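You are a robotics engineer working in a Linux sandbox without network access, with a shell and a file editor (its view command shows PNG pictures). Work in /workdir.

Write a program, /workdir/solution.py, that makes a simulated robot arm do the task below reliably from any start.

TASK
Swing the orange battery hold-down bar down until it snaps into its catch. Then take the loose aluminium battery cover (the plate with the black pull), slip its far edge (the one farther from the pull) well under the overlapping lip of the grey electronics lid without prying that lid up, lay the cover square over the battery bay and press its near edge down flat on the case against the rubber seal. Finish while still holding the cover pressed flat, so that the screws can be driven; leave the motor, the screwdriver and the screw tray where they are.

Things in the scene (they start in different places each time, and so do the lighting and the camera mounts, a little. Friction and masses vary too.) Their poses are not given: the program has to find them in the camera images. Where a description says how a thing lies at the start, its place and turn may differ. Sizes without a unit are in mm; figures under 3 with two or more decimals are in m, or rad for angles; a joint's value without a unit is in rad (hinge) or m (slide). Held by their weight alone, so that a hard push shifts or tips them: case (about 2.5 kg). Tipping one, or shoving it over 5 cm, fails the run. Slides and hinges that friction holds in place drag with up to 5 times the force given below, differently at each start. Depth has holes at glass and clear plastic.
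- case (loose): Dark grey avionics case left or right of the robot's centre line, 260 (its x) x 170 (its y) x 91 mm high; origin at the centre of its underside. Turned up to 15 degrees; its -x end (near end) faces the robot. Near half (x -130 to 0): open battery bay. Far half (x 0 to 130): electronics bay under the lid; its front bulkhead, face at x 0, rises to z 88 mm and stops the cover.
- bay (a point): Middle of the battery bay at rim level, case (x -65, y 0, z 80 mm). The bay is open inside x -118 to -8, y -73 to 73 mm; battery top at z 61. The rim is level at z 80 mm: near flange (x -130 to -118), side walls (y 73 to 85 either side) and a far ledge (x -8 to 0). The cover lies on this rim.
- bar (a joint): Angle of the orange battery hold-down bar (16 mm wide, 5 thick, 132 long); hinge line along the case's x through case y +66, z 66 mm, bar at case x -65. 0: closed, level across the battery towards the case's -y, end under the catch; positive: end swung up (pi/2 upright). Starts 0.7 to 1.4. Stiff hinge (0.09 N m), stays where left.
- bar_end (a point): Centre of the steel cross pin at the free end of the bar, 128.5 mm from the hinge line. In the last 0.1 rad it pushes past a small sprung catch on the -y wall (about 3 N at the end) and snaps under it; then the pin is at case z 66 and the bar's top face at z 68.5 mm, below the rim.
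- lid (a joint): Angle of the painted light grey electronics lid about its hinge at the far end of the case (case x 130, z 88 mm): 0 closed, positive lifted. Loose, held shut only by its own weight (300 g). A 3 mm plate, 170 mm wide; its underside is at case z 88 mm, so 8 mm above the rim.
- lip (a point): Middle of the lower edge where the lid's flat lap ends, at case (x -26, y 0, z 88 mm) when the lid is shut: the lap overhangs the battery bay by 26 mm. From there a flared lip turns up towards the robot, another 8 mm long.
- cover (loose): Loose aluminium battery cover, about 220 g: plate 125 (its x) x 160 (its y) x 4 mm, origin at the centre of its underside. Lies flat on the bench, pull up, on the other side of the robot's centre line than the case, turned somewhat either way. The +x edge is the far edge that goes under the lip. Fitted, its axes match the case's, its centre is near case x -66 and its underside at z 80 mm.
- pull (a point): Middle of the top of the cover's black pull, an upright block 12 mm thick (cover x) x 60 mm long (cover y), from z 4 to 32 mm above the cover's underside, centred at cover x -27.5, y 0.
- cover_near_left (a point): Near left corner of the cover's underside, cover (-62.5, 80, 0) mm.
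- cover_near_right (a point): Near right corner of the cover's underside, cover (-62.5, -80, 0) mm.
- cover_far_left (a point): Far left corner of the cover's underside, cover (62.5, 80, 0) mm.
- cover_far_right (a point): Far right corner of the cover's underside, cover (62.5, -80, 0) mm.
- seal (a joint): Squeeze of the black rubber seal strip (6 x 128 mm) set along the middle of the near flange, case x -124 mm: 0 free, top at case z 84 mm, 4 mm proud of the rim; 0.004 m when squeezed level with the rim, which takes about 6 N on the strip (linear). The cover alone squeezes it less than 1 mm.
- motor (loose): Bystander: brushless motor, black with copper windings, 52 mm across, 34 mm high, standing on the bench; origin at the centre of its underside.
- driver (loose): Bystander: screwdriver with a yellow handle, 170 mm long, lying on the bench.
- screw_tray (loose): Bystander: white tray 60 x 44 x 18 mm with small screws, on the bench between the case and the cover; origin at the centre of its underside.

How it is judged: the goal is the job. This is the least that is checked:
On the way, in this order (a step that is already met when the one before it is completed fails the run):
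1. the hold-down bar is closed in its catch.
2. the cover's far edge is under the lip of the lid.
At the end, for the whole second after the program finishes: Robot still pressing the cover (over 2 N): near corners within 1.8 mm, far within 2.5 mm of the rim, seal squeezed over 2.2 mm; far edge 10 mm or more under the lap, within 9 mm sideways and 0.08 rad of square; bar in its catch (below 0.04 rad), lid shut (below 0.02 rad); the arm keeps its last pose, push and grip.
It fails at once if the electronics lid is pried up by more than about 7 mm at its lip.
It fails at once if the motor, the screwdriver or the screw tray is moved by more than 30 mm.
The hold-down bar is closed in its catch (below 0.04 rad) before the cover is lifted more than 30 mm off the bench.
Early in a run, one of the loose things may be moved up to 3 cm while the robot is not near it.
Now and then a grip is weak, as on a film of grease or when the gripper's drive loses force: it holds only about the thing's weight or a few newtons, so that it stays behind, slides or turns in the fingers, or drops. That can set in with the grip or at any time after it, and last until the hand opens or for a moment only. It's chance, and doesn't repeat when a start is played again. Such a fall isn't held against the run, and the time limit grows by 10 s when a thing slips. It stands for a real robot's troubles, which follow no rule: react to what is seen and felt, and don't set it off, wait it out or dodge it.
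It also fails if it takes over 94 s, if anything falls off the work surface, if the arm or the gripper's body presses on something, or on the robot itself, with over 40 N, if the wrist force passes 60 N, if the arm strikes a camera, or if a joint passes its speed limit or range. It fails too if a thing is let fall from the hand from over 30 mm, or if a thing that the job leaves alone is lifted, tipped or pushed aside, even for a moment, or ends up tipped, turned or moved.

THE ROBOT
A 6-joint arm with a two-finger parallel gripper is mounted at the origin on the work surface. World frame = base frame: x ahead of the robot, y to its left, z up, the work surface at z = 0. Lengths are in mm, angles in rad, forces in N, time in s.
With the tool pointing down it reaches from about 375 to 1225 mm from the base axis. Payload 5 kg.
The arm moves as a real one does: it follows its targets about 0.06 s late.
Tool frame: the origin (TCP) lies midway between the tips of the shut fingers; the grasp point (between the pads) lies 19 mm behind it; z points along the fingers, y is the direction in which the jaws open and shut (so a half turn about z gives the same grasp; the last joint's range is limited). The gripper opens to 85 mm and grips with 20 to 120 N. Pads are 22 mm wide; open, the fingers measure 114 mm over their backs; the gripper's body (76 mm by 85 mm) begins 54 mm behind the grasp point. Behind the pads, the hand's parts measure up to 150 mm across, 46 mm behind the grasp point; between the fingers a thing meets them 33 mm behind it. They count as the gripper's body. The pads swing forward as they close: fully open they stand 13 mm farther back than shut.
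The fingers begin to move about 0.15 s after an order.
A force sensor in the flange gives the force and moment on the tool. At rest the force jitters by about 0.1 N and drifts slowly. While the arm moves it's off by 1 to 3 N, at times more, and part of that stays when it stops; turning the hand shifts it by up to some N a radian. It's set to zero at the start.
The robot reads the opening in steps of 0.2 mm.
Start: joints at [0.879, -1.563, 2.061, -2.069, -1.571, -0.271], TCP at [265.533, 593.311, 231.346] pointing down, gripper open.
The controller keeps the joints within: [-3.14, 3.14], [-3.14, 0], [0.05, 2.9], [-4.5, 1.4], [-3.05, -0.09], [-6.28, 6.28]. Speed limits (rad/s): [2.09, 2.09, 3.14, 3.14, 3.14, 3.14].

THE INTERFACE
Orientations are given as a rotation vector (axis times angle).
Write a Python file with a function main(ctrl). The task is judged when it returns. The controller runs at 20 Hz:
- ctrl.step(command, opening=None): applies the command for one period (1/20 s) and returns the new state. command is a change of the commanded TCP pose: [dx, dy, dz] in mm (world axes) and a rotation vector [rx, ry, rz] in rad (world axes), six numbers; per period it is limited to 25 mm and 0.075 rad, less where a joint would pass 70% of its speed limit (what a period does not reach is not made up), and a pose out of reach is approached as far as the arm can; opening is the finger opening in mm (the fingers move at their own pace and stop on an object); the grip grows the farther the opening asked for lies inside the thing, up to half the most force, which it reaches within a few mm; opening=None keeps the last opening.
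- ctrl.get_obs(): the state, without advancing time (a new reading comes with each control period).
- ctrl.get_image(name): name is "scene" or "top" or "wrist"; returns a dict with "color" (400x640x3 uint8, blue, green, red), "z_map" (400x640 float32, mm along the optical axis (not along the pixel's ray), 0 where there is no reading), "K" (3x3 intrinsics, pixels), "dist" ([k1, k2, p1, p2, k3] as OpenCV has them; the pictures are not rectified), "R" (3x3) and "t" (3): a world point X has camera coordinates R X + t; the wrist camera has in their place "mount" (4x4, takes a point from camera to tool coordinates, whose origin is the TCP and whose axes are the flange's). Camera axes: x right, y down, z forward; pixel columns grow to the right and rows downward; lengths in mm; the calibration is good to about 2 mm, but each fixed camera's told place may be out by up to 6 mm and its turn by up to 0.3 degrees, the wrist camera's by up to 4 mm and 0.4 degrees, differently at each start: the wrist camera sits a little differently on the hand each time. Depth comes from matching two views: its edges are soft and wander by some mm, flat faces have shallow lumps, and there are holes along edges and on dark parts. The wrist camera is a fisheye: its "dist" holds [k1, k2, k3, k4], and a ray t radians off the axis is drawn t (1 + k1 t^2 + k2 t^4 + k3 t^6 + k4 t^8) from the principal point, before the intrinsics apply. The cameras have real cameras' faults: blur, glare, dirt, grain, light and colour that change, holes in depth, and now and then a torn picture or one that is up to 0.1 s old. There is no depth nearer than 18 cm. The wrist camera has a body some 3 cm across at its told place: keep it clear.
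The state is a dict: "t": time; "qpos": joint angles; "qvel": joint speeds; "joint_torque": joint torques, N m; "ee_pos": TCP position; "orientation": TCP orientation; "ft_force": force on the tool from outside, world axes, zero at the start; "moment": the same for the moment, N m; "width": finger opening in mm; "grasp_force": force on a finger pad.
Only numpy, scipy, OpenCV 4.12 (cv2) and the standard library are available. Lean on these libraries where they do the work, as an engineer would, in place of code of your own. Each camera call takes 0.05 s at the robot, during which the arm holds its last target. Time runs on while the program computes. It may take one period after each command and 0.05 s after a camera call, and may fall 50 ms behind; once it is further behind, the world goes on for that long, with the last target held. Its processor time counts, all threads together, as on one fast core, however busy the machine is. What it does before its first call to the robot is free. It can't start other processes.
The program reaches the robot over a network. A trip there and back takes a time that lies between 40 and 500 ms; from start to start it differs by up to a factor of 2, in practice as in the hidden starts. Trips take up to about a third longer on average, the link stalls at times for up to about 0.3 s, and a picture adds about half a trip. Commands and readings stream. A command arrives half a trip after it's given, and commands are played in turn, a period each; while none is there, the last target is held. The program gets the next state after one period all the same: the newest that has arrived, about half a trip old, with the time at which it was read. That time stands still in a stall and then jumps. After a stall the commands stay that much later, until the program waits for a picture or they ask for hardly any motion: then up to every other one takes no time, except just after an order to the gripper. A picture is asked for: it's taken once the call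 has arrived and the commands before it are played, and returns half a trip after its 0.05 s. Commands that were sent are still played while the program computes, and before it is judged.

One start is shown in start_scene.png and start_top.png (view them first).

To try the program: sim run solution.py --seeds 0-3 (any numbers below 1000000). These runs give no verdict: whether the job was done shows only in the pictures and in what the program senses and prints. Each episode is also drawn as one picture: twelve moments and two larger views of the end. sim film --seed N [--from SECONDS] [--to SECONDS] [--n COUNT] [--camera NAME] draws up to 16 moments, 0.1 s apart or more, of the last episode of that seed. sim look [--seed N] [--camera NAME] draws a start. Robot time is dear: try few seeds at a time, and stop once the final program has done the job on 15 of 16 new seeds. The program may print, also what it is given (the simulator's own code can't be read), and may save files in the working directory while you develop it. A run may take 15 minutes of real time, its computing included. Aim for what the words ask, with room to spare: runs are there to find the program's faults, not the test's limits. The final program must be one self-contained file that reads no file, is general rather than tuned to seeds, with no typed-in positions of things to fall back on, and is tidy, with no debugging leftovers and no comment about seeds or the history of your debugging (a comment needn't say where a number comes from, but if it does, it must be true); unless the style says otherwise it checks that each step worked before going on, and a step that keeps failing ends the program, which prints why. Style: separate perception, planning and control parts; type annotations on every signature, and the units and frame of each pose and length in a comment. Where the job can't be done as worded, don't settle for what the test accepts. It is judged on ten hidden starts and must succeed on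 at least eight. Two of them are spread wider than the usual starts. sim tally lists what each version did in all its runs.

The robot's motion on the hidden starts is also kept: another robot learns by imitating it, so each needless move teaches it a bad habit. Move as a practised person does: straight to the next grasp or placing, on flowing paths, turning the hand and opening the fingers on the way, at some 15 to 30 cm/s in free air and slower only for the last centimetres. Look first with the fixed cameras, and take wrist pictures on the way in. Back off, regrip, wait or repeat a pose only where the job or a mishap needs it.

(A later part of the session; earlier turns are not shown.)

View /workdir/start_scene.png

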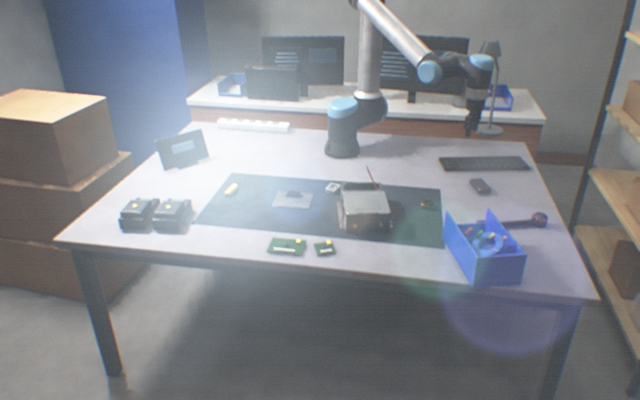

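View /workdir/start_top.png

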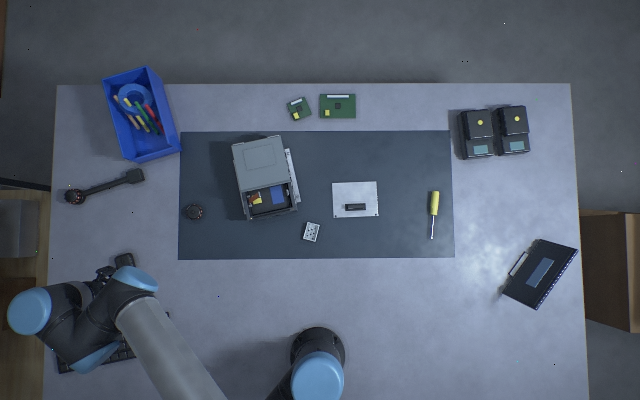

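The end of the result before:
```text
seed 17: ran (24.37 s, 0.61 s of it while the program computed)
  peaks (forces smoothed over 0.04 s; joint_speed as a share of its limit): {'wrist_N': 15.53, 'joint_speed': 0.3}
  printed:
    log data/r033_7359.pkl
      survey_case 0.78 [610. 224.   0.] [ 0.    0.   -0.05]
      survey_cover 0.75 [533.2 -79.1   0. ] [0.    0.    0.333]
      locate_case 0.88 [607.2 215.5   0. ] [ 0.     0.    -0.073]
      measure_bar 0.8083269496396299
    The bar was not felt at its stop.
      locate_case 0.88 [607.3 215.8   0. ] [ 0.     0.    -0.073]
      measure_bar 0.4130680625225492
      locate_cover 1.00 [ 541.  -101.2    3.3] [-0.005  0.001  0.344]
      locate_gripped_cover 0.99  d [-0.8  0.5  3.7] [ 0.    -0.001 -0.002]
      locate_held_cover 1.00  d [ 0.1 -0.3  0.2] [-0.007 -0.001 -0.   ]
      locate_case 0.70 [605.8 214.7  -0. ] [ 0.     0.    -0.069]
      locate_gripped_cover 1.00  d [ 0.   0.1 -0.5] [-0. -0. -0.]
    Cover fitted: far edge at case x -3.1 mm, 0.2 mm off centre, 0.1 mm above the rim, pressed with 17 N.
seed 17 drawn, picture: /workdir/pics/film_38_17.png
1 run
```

```bash
cd /workdir && wc solution.py && cat solution.py
```

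```bash
cd /workdir && sim tally; ls pics | head -80
```

```text
 1086  6747 53130 solution.py
"""Close the battery hold-down bar, then fit the battery cover and hold it pressed flat.

Units: mm, rad, N, s. A position given with a frame is in that frame; heights are world z.
A pose is a 4x4 matrix that takes points of the named thing to the world (robot base) frame,
unless its comment names another frame. Throughout, `case`, `cover` and `tool` are the world poses
of the case, the cover and the TCP, and `held` is the cover's pose in the tool frame.
"""
from __future__ import annotations

import copy
from typing import Any, Callable, NamedTuple, Optional, Sequence

import cv2
import numpy as np
from scipy.optimize import least_squares
from scipy.spatial.transform import Rotation

Array = np.ndarray
Vector = Sequence[float]

# ==================================================================================================
# Geometry
# ==================================================================================================

# Case frame, mm.
RIM_Z = 80.0
LID_UNDERSIDE_Z, LID_TOP_Z = 88.0, 91.0
LIP_EDGE_X, LIP_EDGE_Z = -33.0, 95.0  # free edge of the flared lip
BAR_HINGE = np.array([-65.0, 66.0, 66.0])  # middle of the bar on its hinge line
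BAR_HALF_THICKNESS = 2.5
FITTED_EDGE_X = -3.5  # far edge of the fitted cover

# Cover frame, mm.
COVER_HALF_X, COVER_HALF_Y, COVER_TOP_Z = 62.5, 80.0, 4.0
COVER_CORNERS = np.array([(x * COVER_HALF_X, y * COVER_HALF_Y, 0) for x in (-1, 1) for y in (-1, 1)])
PULL_X, PULL_THICKNESS = -27.5, 12.0
PULL_FOOT_Z = 5.0  # top of the flat black foot that the pull stands on
COVER_WEIGHT = 2.2  # N

# Tool frame, mm.
PAD_HALF_WIDTH = 11.0


def make_pose(position: Vector = (0, 0, 0), turn: Vector = (0, 0, 0)) -> Array:
    """Pose from a position (mm) and a rotation vector (rad), both in the parent frame."""
    pose = np.eye(4)
    pose[:3, :3] = Rotation.from_rotvec(np.array(turn, float)).as_matrix()
    pose[:3, 3] = position
    return pose


def transform(pose: Array, points: Array) -> Array:
    """Points (..., 3; mm) of the pose's own frame, in its parent frame."""
    return points @ pose[:3, :3].T + pose[:3, 3]


def relative(frame: Array, pose: Array) -> Array:
    """A pose expressed in another frame that has the same parent."""
    return np.linalg.solve(frame, pose)


def turn_of(pose: Array) -> Array:
    """Rotation vector (rad) of a pose, in its parent frame."""
    return Rotation.from_matrix(pose[:3, :3]).as_rotvec()


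def tilt_of(pose: Array) -> float:
    """Angle (rad) between the z axes of a pose and of its parent frame."""
    return float(np.arccos(np.clip(pose[2, 2], -1, 1)))


def on_bench(pose: Array, pivot: Vector = (0, 0, 0)) -> Array:
    """The pose stood level on the bench, keeping its own point `pivot` (mm) over the same spot."""
    x, y, _ = transform(pose, np.array(pivot, float))
    heading = np.arctan2(pose[1, 0], pose[0, 0])
    return make_pose((x, y, pivot[2]), (0, 0, heading)) @ make_pose(-np.array(pivot, float))


def is_on_bench(pose: Array) -> bool:
    """Whether the pose is level on the bench, as `on_bench` leaves it."""
    return bool(abs(pose[2, 3]) < 1e-6 and tilt_of(pose) < 1e-6)


def raised(pose: Array, height: float) -> Array:
    """The pose moved up by `height` (mm, world z)."""
    return make_pose((0, 0, height)) @ pose


# ==================================================================================================
# Perception
# ==================================================================================================

class View:
    """One colour and depth picture, placed in the world."""

    def __init__(self, image: dict[str, Any], tool: Array, opening: float, mount_fix: Array) -> None:
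        """`opening` in mm; `mount_fix` (tool frame) corrects the wrist camera's told place."""
        grey = image["color"].astype(np.float32).mean(axis=2)
        self.grey = grey * np.float32(200 / max(np.percentile(grey[100:260:2, 200:480:2], 92), 20))
        self.depth = image["z_map"]  # mm along the optical axis
        self.intrinsics = np.asarray(image["K"], float)
        self.distortion = np.asarray(image["dist"], float)
        self.on_wrist = "mount" in image
        self.clear = np.ones(grey.shape, np.uint8)  # 0 where something hides the scene
        if self.on_wrist:
            self.to_camera = np.linalg.inv(tool @ mount_fix @ image["mount"])  # world to camera
            self.hide_hand(tool, opening)
        else:
            self.to_camera = make_pose(image["t"])
            self.to_camera[:3, :3] = image["R"]

    def project(self, points: Array) -> Array:
        """Pixels (..., 2) of world points (..., 3; mm); points behind the camera fall outside."""
        local = transform(self.to_camera, points).reshape(-1, 1, 3)
        behind = local[:, 0, 2] < 1.0
        local[behind] = (0, 0, 1)
        if self.on_wrist:
            pixels = cv2.fisheye.distortPoints(
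                local[..., :2] / local[..., 2:], self.intrinsics, self.distortion)
        else:
            pixels = cv2.projectPoints(
                local, np.zeros(3), np.zeros(3), self.intrinsics, self.distortion)[0]
        pixels[behind] = -1000.0
        return pixels.reshape(*points.shape[:-1], 2)

    def cloud(self, stride: int = 2) -> Array:
        """World points (n, 3; mm) of every stride-th pixel that has a depth."""
        rows, columns = np.nonzero(self.depth[::stride, ::stride] > 0)
        if len(rows) == 0:
            return np.empty((0, 3))
        pixels = stride * np.stack([columns, rows], axis=1).astype(float)[:, None]
        undistort = cv2.fisheye.undistortPoints if self.on_wrist else cv2.undistortPoints
        rays = undistort(pixels, self.intrinsics, self.distortion)[:, 0]
        depth = self.depth[stride * rows, stride * columns][:, None]
        return transform(np.linalg.inv(self.to_camera), np.hstack([rays * depth, depth]))

    def hide_hand(self, tool: Array, opening: float) -> None:
        """Ignore the hand's silhouette, which is drawn in pixels from the image of the TCP."""
        jaw = 0.78 * opening
        half = np.array([(0, 58), (jaw - 7, 58), (jaw - 7, -16), (jaw + 32, -16), (jaw + 36, 14),
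                         (jaw + 76, 14), (0.7 * jaw + 175, 62), (0.7 * jaw + 195, 200), (0, 200)])
        for side in (-1, 1):
            corners = self.project(tool[:3, 3]) + half * (side, 1)
            cv2.fillPoly(self.clear, [corners.astype(np.int32)], 0)

    def without(self, frame: Array, low: Vector, high: Vector) -> View:
        """This view, ignoring the pixels of a box given by two corners (mm) in `frame`."""
        axes = [np.linspace(a, b, 5) for a, b in zip(low, high)]
        points = transform(frame, np.stack(np.meshgrid(*axes), axis=-1).reshape(-1, 3))
        view = copy.copy(self)
        view.clear = cv2.fillConvexPoly(
            self.clear.copy(), cv2.convexHull(self.project(points).astype(np.int32)), 0)
        return view


class Outline(NamedTuple):
    """Points along the edges of bright faces, in the frame of the thing that has them."""

    points: Array  # (n, 3), mm
    inward: Array  # (n, 3), unit vectors across the edge, towards its bright side
    along: Array  # (n, 3), unit vectors along the edge
    side: Array  # (n,), number of the edge that a point is on


class Match(NamedTuple):
    """A thing found in a picture."""

    pose: Array  # world frame
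    score: float  # how much of its model the picture bears out, 0 to 1


def outline_of(edges: Sequence[tuple[Vector, Vector]]) -> Outline:
    """Outline from the two ends (mm) of each edge; seen from above, its left is the bright side."""
    points, along, side = [], [], []
    for number, (start, end) in enumerate(np.array(edges, float)):
        length = np.linalg.norm(end - start)
        shares = np.arange(3.0, length - 2.0, 3.0) / length
        points += [start + share * (end - start) for share in shares]
        along += [(end - start) / length] * len(shares)
        side += [number] * len(shares)
    return Outline(np.array(points), np.cross((0, 0, 1), along), np.array(along), np.array(side))


def rectangle(x0: float, x1: float, y0: float, y1: float, z: float) -> list[tuple[Vector, Vector]]:
    """Edges (mm) of a level rectangle, anticlockwise if x0 < x1 and y0 < y1."""
    corners = [(x0, y0, z), (x1, y0, z), (x1, y1, z), (x0, y1, z)]
    return list(zip(corners, corners[1:] + corners[:1]))


# Edges in the cover frame, mm.
PLATE_EDGES = rectangle(-COVER_HALF_X, COVER_HALF_X, -COVER_HALF_Y, COVER_HALF_Y, COVER_TOP_Z)
PULL_FOOT_EDGES = rectangle(PULL_X + 12.5, PULL_X - 12.5, -36, 36, PULL_FOOT_Z)  # dark inside
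# Edges in the case frame, mm.
LID_EDGES = [((-26, -85, LID_TOP_Z), (130, -85, LID_TOP_Z)),
             ((130, -42, LID_TOP_Z), (130, 42, LID_TOP_Z)),  # between the hinges
             ((130, 85, LID_TOP_Z), (-26, 85, LID_TOP_Z)),
             ((LIP_EDGE_X, 85, LIP_EDGE_Z), (LIP_EDGE_X, -85, LIP_EDGE_Z))]
CASE_FOOT_EDGES = rectangle(-100, 100, 90, 103.5, 3)[1:]  # bright flange on the camera's side

PLATE = outline_of(PLATE_EDGES)
PLATE_AND_PULL = outline_of(PLATE_EDGES + PULL_FOOT_EDGES)
CASE = outline_of(LID_EDGES + CASE_FOOT_EDGES)

WORKSPACE = make_pose((650, 0, 0))  # middle of the square of bench that the arm works over
WORKSPACE_REACH = 550.0  # its half width, mm
MIN_SCORE = 0.4  # below this a match is not believed
GOOD_SCORE = 0.7  # above this no better match is looked for
SHADOW = 40.0  # grey levels added where contrast is judged, so that noise in the dark counts little

# How far a first guess may be out along (mm) and about (rad) the thing's own x, y and z.
LEVEL_DOUBT = (10.0, 10.0, 3.0, 0.005, 0.005, 0.1)
FALLEN_DOUBT = (10.0, 10.0, 3.0, 0.03, 0.03, 0.1)
MOUNT_DOUBT = (4.0, 6.0, 4.0, 0.004, 0.004, 0.004)
SLIP_DOUBT = (0.4, 3.0, 6.0, 0.06, 0.003, 0.003)


def sample(picture: Array, pixels: Array) -> Array:
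    """Interpolated values of a picture at pixels (rows, columns, 2); 0 outside it."""
    return cv2.remap(picture, pixels.astype(np.float32), None, cv2.INTER_LINEAR)


def edge_directions(view: View, frame: Array, reach: float, cell: float) -> tuple[Array, Array]:
    """Brightness slopes (at most 1) along x and y on a square grid in the xy plane of `frame`.

    reach: half width of the grid, and cell: its spacing, in mm.
    """
    count = 2 * int(reach / cell) + 1
    knots = cv2.resize(np.arange(count, dtype=np.float32)[None], (count // 4, 1))[0]
    x, y = np.meshgrid(*[(knots - count // 2) * cell] * 2)
    pixels = view.project(transform(frame, np.dstack([x, y, np.zeros_like(x)])))
    pixels = cv2.resize(pixels, (count, count))
    flat = cv2.GaussianBlur(90 * np.log(sample(view.grey, pixels) + SHADOW), (0, 0), 1.0)
    clear = cv2.erode(sample(view.clear, pixels), np.ones((3, 3)))
    slope_x, slope_y = (cv2.Sobel(flat, cv2.CV_32F, *axis) / 8 for axis in ((1, 0), (0, 1)))
    scale = clear / (np.hypot(slope_x, slope_y) + 6.0)
    return slope_x * scale, slope_y * scale


def stencil(points: Array, weights: Array, cell: float, margin: float) -> Array:
    """Filter kernel (spacing `cell`, half width `margin`, mm) with weights at points (mm)."""
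    half = int(margin / cell)
    kernel = np.zeros((2 * half + 1, 2 * half + 1), np.float32)
    index = np.rint(points[:, :2] / cell).astype(int) + half
    np.add.at(kernel, (index[:, 1], index[:, 0]), weights)
    return kernel


def best_placing(frame: Array, cell: float, margin: float, headings: Array,
                 scores_at: Callable[[float], Array]) -> Match:
    """Best pose on a grid (spacing `cell`, mm) about `frame`, `margin` mm clear of its border."""
    best = Match(frame, -np.inf)
    border = int(margin / cell)
    for heading in headings:
        scores = scores_at(heading)[border:-border, border:-border]
        _, score, _, peak = cv2.minMaxLoc(scores)
        if score > best.score:
            x, y = (np.array(peak) - len(scores) // 2) * cell
            best = Match(frame @ make_pose((x, y, 0), (0, 0, heading)), score)
    return best


def best_of(matches: Sequence[Match]) -> Match:
    """The match with the highest score."""
    return max(matches, key=lambda match: match.score)


def search_outline(view: View, outline: Outline, guess: Array, reach: float, swing: float,
                   cell: float) -> Match:
    """Slide (by `reach`, in steps of `cell`, mm) and turn (by `swing`, rad) an outline to match."""
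    centre = (outline.points.min(axis=0) + outline.points.max(axis=0)) / 2 * (1, 1, 0)
    points = outline.points - centre
    margin = np.linalg.norm(points[:, :2], axis=1).max() + 2 * cell
    frame = guess @ make_pose(centre)
    level = np.round(points[:, 2] / 10 + 0.2)  # edges within a 10 mm layer share a flattened picture
    layers = []
    for on in (level == value for value in np.unique(level)):
        plane = frame @ make_pose((0, 0, points[on, 2].mean()))
        layers.append((on, edge_directions(view, plane, reach + margin, cell)))

    def scores_at(heading: float) -> Array:
        turn = make_pose(turn=(0, 0, heading))
        turned, inward = transform(turn, points), transform(turn, outline.inward) / len(points)
        return sum(cv2.filter2D(slopes[axis], -1, stencil(turned[on], inward[on, axis], cell, margin))
                   for on, slopes in layers for axis in (0, 1))

    headings = np.linspace(-swing, swing, 2 * int(np.ceil(swing * margin / cell / 2.5)) + 1)
    best = best_placing(frame, cell, margin, headings, scores_at)
    return Match(best.pose @ make_pose(-centre), best.score)


def find_edges(view: View, outline: Outline, pose: Array,
               span: int) -> tuple[Array, Array, Array, Array]:
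    """Look up to `span` pixels across each point of the outline for its edge.

    Returns the edge pixels, the unit normals there, the edges' contrasts (0 where none was found)
    and which points were in sight.
    """
    pixels = view.project(transform(pose, outline.points))
    along = view.project(transform(pose, outline.points + outline.along)) - pixels
    inward = view.project(transform(pose, outline.points + outline.inward)) - pixels
    along /= np.linalg.norm(along, axis=1, keepdims=True) + 1e-9
    normals = along[:, ::-1] * (1, -1)
    normals *= np.sign(np.sum(normals * inward, axis=1, keepdims=True))
    offsets = np.arange(-span - 1.0, span + 1.1, 0.5)
    tracks = pixels[:, None] + offsets[:, None] * normals[:, None]
    profiles = sum(sample(view.grey, tracks + k * along[:, None]) for k in (-1, 0, 1)) / 3
    slopes = cv2.GaussianBlur(profiles[:, 2:] - profiles[:, :-2], (5, 1), 1.0)
    before, top, after = slopes[:, :-2], slopes[:, 1:-1], slopes[:, 2:]
    is_edge = (top > 5.0) & (top >= np.maximum(before, after))
    contrasts = is_edge * top / (profiles[:, 2:-2] + SHADOW)
    shifts = offsets[2:-2] + 0.25 * (after - before) / np.maximum(2 * top - before - after, 1e-3)
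    best = np.arange(len(pixels)), contrasts.argmax(axis=1)
    in_sight = sample(view.clear, tracks).min(axis=1) > 0
    return pixels + shifts[best][:, None] * normals, normals, contrasts[best] * in_sight, in_sight
< truncated lines 316-761 >
...self.step(self.target, opening)

    def wait_for(self, condition: Callable[[], bool], seconds: float) -> bool:
        """Keep the arm still until the readings meet a condition; False if they do not in time."""
        for _ in range(round(seconds / PERIOD)):
            if condition():
                return True
            self.step(self.target)
        return condition()

    def move(self, waypoints: Sequence[Waypoint], *checks: Callable[[], None]) -> None:
        """Make one flowing move; if a check raises a Mishap on the way, stop and pass it on.

        Readings come late, so after a Knock, or in a slow move, the arm goes back to where the
        trouble was first felt.
        """
        stride = np.zeros(3)  # mm per period, world axes
        try:
            for pose, opening in trajectory(self.target, waypoints):
                stride = pose[:3, 3] - self.target[:3, 3]
                self.step(pose, opening)
                for check in checks:
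                    check()
        except Mishap as mishap:
            periods = int(np.linalg.norm(stride) / (2 * ACCELERATION * PERIOD ** 2))
            if isinstance(mishap, Knock) or periods == 0:
                self.move([Waypoint(self.tool, 100.0)])
            else:
                for share in np.linspace(1, 0, periods + 2)[1:-1]:
                    self.step(make_pose(share * stride) @ self.target)
            raise

    def look(self, camera: str = "wrist") -> View:
        """Take a picture once the arm has come to rest; this also brings the readings up to date."""
        if camera == "wrist":
            self.hold(0.1)
        image = self.ctrl.get_image(camera)
        self.state = self.ctrl.get_obs()
        return View(image, self.tool, self.state["width"], self.mount_fix)

    def find(self, locate: Callable[[View], Match], camera: str = "wrist") -> tuple[Match, View]:
        """Take pictures until one gives a believable match; returns the last try."""
        for _ in range(ATTEMPTS):
            view = self.look(camera)
            match = locate(view)
            if match.score >= MIN_SCORE:
                break
        return match, view

    def check_no_knock(self, limit: float = KNOCK_FORCE) -> None:
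        """Raise a Knock if the tool meets more than `limit` (N)."""
        if np.linalg.norm(self.force) > limit:
            raise Knock(f"the tool met {np.linalg.norm(self.force):.0f} N")

    def check_no_touch(self) -> None:
        """Raise a Knock if the tool meets even a light force."""
        self.check_no_knock(TOUCH_FORCE)

    def check_holding(self) -> None:
        """Raise a Mishap if there is nothing between the pads."""
        if self.state["grasp_force"] < 0.2 and self.state["width"] < GRIP_OPENING + 0.2:
            raise Mishap("the cover is not between the fingers")

    def check_no_slip(self) -> None:
        """Raise a Slip if the grip eases, as it does when the pull slides towards the fingertips."""
        self.check_holding()
        if self.state["grasp_force"] < 0.88 * self.sound_grip:
            raise Slip("the grip has eased")


def survey(robot: Robot) -> tuple[Array, Array]:
    """Rough poses of the case and the cover, from the top camera."""
    for _ in range(ATTEMPTS):
        view = robot.look("top")
        case = survey_case(view)
        cover = survey_cover(view, case.pose)
        if min(case.score, cover.score) >= MIN_SCORE:
            return case.pose, cover.pose
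    raise JobFailed(f"the top camera does not show the {'case' if case.score < MIN_SCORE else 'cover'}")


def close_bar(robot: Robot, case: Array) -> Array:
    """Push the bar into its catch and feel it reach its stop; returns the case's measured pose."""
    closed_z = BAR_HINGE[2] + BAR_HALF_THICKNESS  # mm, world frame

    def bar_is_closed() -> bool:
        """The fingertips are level with the closed bar and push harder than its hinge can drag."""
        return bool(robot.tool[2, 3] < closed_z + 0.8 and robot.force[2] > 6.0
                    and robot.state["grasp_force"] > 2.5)

    for _ in range(ATTEMPTS):
        robot.move(plan_to_bar(case, robot.target))
        match, view = robot.find(lambda view: locate_case(view, case))
        if match.score < MIN_SCORE:
            print("The wrist camera does not show the case where the top camera did.")
            match = robot.find(survey_case, "top")[0]
            if match.score >= MIN_SCORE:
                case = match.pose
            continue
        case = match.pose
        angle = measure_bar(view, case)
        robot.tare()
        try:
            robot.move(plan_bar_sweep(case, angle), robot.check_no_knock)
            if robot.wait_for(bar_is_closed, 2.0):
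                return case
            print("The bar was not felt at its stop.")
        except Mishap as mishap:
            print(f"Closing the bar: {mishap}.")
    raise JobFailed("the hold-down bar does not close")


def approach_cover(robot: Robot, case: Array, guess: Array) -> Array:
    """Go from the bar to the cover; returns the cover's measured pose."""
    robot.move(plan_to_cover(guess, robot.target))
    match = locate_cover(robot.look(), guess)
    if match.score >= MIN_SCORE:
        return on_bench(match.pose)
    print("The cover is not where the top camera showed it.")
    return search_for_cover(robot, case, guess)


def search_for_cover(robot: Robot, case: Array, near: Array) -> Array:
    """Look for the cover around a pose, then from higher up, then with the top camera."""
    for attempt, height in enumerate((170.0, 260.0, 170.0)):  # mm, world z of the TCP
        if attempt == 2:
            robot.move(plan_search(case, robot.target, 260.0))
            near = survey_cover(robot.look("top"), case).pose
        robot.move(plan_search(near, robot.target, height))
        match = locate_fallen_cover(robot.look(), case, near)
        if match.score >= MIN_SCORE + 0.1:
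            return match.pose
    raise JobFailed("the cover cannot be found with its pull up")


def close_on_pull(robot: Robot) -> View:
    """Close the fingers, afresh if the grip is weak; returns a picture of the gripped cover."""
    for _ in range(ATTEMPTS):
        robot.hold(0.4, GRIP_OPENING)
        view = robot.look()
        if robot.wait_for(lambda: robot.state["grasp_force"] > 7.0, 0.4):
            robot.sound_grip = robot.state["grasp_force"]
            return view
        robot.check_holding()
        print("The grip is weak; gripping again.")
        robot.hold(0.3, LOOSE_OPENING)
    raise Mishap("the fingers get no firm grip on the pull")


def grasp_cover(robot: Robot, case: Array, cover: Array) -> Array:
    """Grip the pull; returns `held`."""
    flat_on_bench = is_on_bench(cover)
    robot.tare()
    robot.move(plan_grasp(cover, 0.0 if flat_on_bench else 4.0), robot.check_no_knock)
    view = beside_lid(close_on_pull(robot), case, cover)
    held = relative(robot.tool, cover)
    if not flat_on_bench:
        match = locate_held_cover(view, cover)
        return relative(robot.tool, match.pose) if match.score >= MIN_SCORE else held

    # The bench and the jaws fix the cover in the hand, all but its place along the pull,
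    # so the rest of what the picture shows amiss is the error of the camera's mount.
    match = locate_gripped_cover(view, robot.tool @ full_grip(held))
    if match.score < MIN_SCORE:
        return full_grip(held)
    seen = relative(robot.tool, match.pose)
    robot.mount_fix = full_grip(seen) @ np.linalg.inv(seen) @ robot.mount_fix
    return full_grip(seen)


def sink_and_turn(held: Array, other: Array) -> tuple[float, float]:
    """How far the pull has sunk (mm) and turned (rad) from one `held` to another."""
    change = relative(held, other)
    pull = np.array([PULL_X, 0.0, 0.0])  # mm, cover frame
    return float(-transform(change, pull)[2]), float(np.linalg.norm(turn_of(change)))


def look_at_grip(robot: Robot, held: Array) -> tuple[Optional[Array], View]:
    """Measure `held` anew (None if it has slipped and cannot be seen); also returns the picture."""
    def locate(view: View) -> Match:
        robot.check_holding()
        return locate_held_cover(view, robot.tool @ held)

    match, view = robot.find(locate)
    if match.score < MIN_SCORE:
        return (held if robot.state["grasp_force"] > 0.95 * robot.sound_grip else None), view
    robot.sound_grip = robot.state["grasp_force"]
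    seen = relative(robot.tool, match.pose)
    sink, turn = sink_and_turn(held, seen)
    if sink < SINK_LIMIT and turn < TURN_LIMIT:
        return held @ make_pose((0, relative(held, seen)[1, 3], 0)), view
    print(f"The cover has sunk {sink:.0f} mm and turned {turn:.2f} rad in the fingers.")
    return seen, view


def bring_to_lip(robot: Robot, case: Array, held: Array) -> Array:
    """Carry the cover over, stopping to see how it hangs if it is felt to slip; returns `held`."""
    for _ in range(ATTEMPTS):
        try:
            robot.move(plan_carry(case, held, robot.target), robot.check_no_slip)
            return held
        except Slip:
            seen = look_at_grip(robot, held)[0]
            if seen is None:
                break
            held = seen
    lowest = full_grip(held) @ make_pose((0, 0, -24))  # tool frame: hanging by the top of its pull
    robot.move(plan_carry(case, lowest, robot.target), robot.check_holding)
    return held


def confirm_case(robot: Robot, view: View, case: Array, cover: Array) -> Array:
    """Measure `case` again past the held cover; a faint match must agree with the known pose."""
    margin = np.array([COVER_HALF_X + 1, COVER_HALF_Y + 1, 0])  # mm, cover frame
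    for attempt in range(ATTEMPTS):
        if attempt:
            view = robot.look()
        match = locate_case(view.without(cover, -margin, margin + (0, 0, COVER_TOP_Z)), case)
        shift = np.linalg.norm(relative(case, match.pose)[:3, 3])  # mm
        if match.score >= (0.6 * MIN_SCORE if shift < 8.0 else MIN_SCORE):
            return match.pose
    raise JobFailed("the case cannot be made out in front of the cover")


def carry_cover(robot: Robot, case: Array, held: Array) -> tuple[Array, Array]:
    """Bring the cover to the lip; returns `case` and `held` as measured there in one picture."""
    held = bring_to_lip(robot, case, held)
    seen, view = look_at_grip(robot, held)
    case = confirm_case(robot, view, case, robot.tool @ (held if seen is None else seen))
    robot.tare()
    if seen is None:
        robot.move(plan_landing(case, full_grip(held)), robot.check_no_touch)
        raise Mishap("the cover's pose in the hand is unclear")
    return case, seen


def retake_pull(robot: Robot, case: Array, held: Array) -> Array:
    """Grip the laid cover afresh, square and deep, and press it; returns `held`."""
    held = full_grip(held)
    robot.hold(0.2, LOOSE_OPENING)
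    robot.move([Waypoint(carry_pose(case, held, (FITTED_EDGE_X, 0, RIM_Z), 0.0), 40.0)])
    robot.hold(0.25, GRIP_OPENING)
    robot.move([Waypoint(raised(robot.target, -PRELOAD), 8.0)])
    return held


def tuck_cover(robot: Robot, case: Array, held: Array) -> Array:
    """Slide the cover under the lip and press it onto the rim; returns `held`."""
    if is_under_lip(case, robot.target @ held):
        checks = robot.check_holding, robot.check_no_knock
    else:
        checks = robot.check_no_slip, robot.check_no_touch
    robot.move(plan_tuck(case, held, robot.target), *checks)
    sink, turn = sink_and_turn(full_grip(held), held)
    grip_is_true = sink < 1.0 and turn < 0.01
    robot.move(plan_lay_down(case, held, -PRELOAD if grip_is_true else 1.5), robot.check_no_knock)
    return held if grip_is_true else retake_pull(robot, case, held)


def gap_under(case: Array, cover: Array) -> float:
    """Height (mm) of the cover's highest corner above the rim."""
    return float(transform(relative(case, cover), COVER_CORNERS)[:, 2].max() - RIM_Z)


def press_cover(robot: Robot, case: Array, held: Array) -> None:
    """Trim the push on the cover until it is felt flat on the rim, then see that it is centred."""
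    for _ in range(2 * ATTEMPTS):
        view = robot.look()
        robot.check_holding()
        push, gap = robot.force[2], gap_under(case, robot.tool @ held)  # N, mm
        if gap > SEATED_GAP and push > PRESS_RANGE[0]:
            print("The cover has sunk in the fingers; gripping again.")
            held = retake_pull(robot, case, held)
        elif gap < -2 * SEATED_GAP:
            raise Mishap("the rim is not under the cover")
        elif PRESS_RANGE[0] < push < PRESS_RANGE[1]:
            break
        else:
            trim = np.clip((push - PRESS_FORCE) / ARM_STIFFNESS, -0.6, 0.8)  # mm, upwards
            robot.move([Waypoint(raised(robot.target, trim), 8.0)])
    else:
        raise Mishap(f"the cover does not seat ({gap:.1f} mm above the rim at {push:.0f} N)")

    # The jaws tell how far the cover is under the lap, the picture where it is sideways.
    cover = robot.tool @ held
    match = locate_gripped_cover(beside_lid(view, case, cover), cover)
    if match.score >= GOOD_SCORE:
        cover = cover @ make_pose((0, relative(cover, match.pose)[1, 3], 0))
    edge_x, aside, _ = transform(relative(case, cover), np.array([COVER_HALF_X, 0, 0]))  # mm
    report = (f"far edge at case x {edge_x:.1f} mm, {aside:.1f} mm off centre, "
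              f"{gap:.1f} mm above the rim, pressed with {push:.0f} N")
    if abs(edge_x - FITTED_EDGE_X) > 5.0 or abs(aside) > 5.0:
        raise Mishap(f"the cover is out of place ({report})")
    print(f"Cover fitted: {report}.")


def fit_cover(robot: Robot, case: Array, cover: Array) -> None:
    """Take the cover and fit it; after a mishap, find it again and go on from where it lies."""
    for attempts_left in reversed(range(COVER_ATTEMPTS)):
        held = None
        try:
            held = grasp_cover(robot, case, cover)
            if is_under_lip(case, robot.target @ held):
                robot.force_zero[2] -= COVER_WEIGHT  # as if the cover hung free in the hand
            else:
                case, held = carry_cover(robot, case, held)
            held = tuck_cover(robot, case, held)
            press_cover(robot, case, held)
            return
        except Mishap as mishap:
            print(f"Fitting the cover: {mishap}.")
            if attempts_left:
                near = cover if held is None else robot.tool @ held
                robot.hold(0.25, APPROACH_OPENING)
                cover = search_for_cover(robot, case, near)
    raise JobFailed("the cover could not be fitted")


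def main(ctrl: Any) -> None:
    """Do the job, and return still pressing the cover."""
    robot = Robot(ctrl)
    try:
        case, cover = survey(robot)
        case = close_bar(robot, case)
        fit_cover(robot, case, approach_cover(robot, case, cover))
    except JobFailed as failure:
        print(f"Stopped: {failure}.")
```

```text
versions 1-10: 17 runs
version 11, dev/fc.py: 1 runs, on seeds 14; peak wrist force 17 N, highest fall 51 mm, largest shift of a thing to be left alone 1 mm
version 12, dev/fx.py: 2 runs, on seeds 7,12; peak wrist force 54 N, highest fall 0 mm, largest shift of a thing to be left alone 0 mm
version 13, dev/fa.py: 1 runs, on seeds 12; peak wrist force 58 N, highest fall 2 mm, largest shift of a thing to be left alone 2 mm
version 14, dev/fb.py: 1 runs, on seeds 14; peak wrist force 26 N, highest fall 0 mm, largest shift of a thing to be left alone 78 mm
version 15, dev/fc.py: 1 runs, on seeds 15; peak wrist force 20 N, highest fall 1 mm, largest shift of a thing to be left alone 2 mm
version 16, dev/fb.py: 1 runs, on seeds 14; peak wrist force 16 N, highest fall 2 mm, largest shift of a thing to be left alone 0 mm
version 17, dev/fc.py: 1 runs, on seeds 16; peak wrist force 17 N, highest fall 12 mm, largest shift of a thing to be left alone 2 mm
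version 18, dev/fa.py: 1 runs, on seeds 15; peak wrist force 14 N, highest fall 1 mm, largest shift of a thing to be left alone 0 mm
version 19, dev/run.py: 8 runs, on seeds 20-27; peak wrist force 18 N, highest fall 0 mm, largest shift of a thing to be left alone 0 mm
version 20, dev/reach.py: 1 runs, on seeds 10; peak wrist force 4 N, highest fall 0 mm, largest shift of a thing to be left alone 0 mm
version 21, dev/fa.py: 2 runs, on seeds 12,17; peak wrist force 36 N, highest fall 6 mm, largest shift of a thing to be left alone 32 mm
version 22, dev/fa.py: 1 runs, on seeds 17; peak wrist force 16 N, highest fall 0 mm, largest shift of a thing to be left alone 0 mm
The program as it stands hasn't run.
a.png
b.png
film_12_3.png
film_12_4.png
film_12_5.png
film_12_6.png
film_12_7.png
film_12_8.png
film_13_9.png
film_14_10.png
film_15_11.png
film_16_12.png
film_17_13.png
film_18_14.png
film_1_0.png
film_20_12.png
film_20_7.png
film_21_12.png
film_22_14.png
film_23_15.png
film_24_14.png
film_25_16.png
film_26_15.png
film_2_0.png
film_34_20.png
film_34_21.png
film_34_22.png
film_34_23.png
film_34_24.png
film_34_25.png
film_34_26.png
film_34_27.png
film_35_10.png
film_37_12.png
film_37_17.png
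film_38_17.png
film_4_0.png
film_4_1.png
film_6_2.png
film_6_3.png
look_1.png
look_2.png
part_0_3.png
part_1_12.png
part_2_14.png
part_3_21.png
part_4_17.png
```

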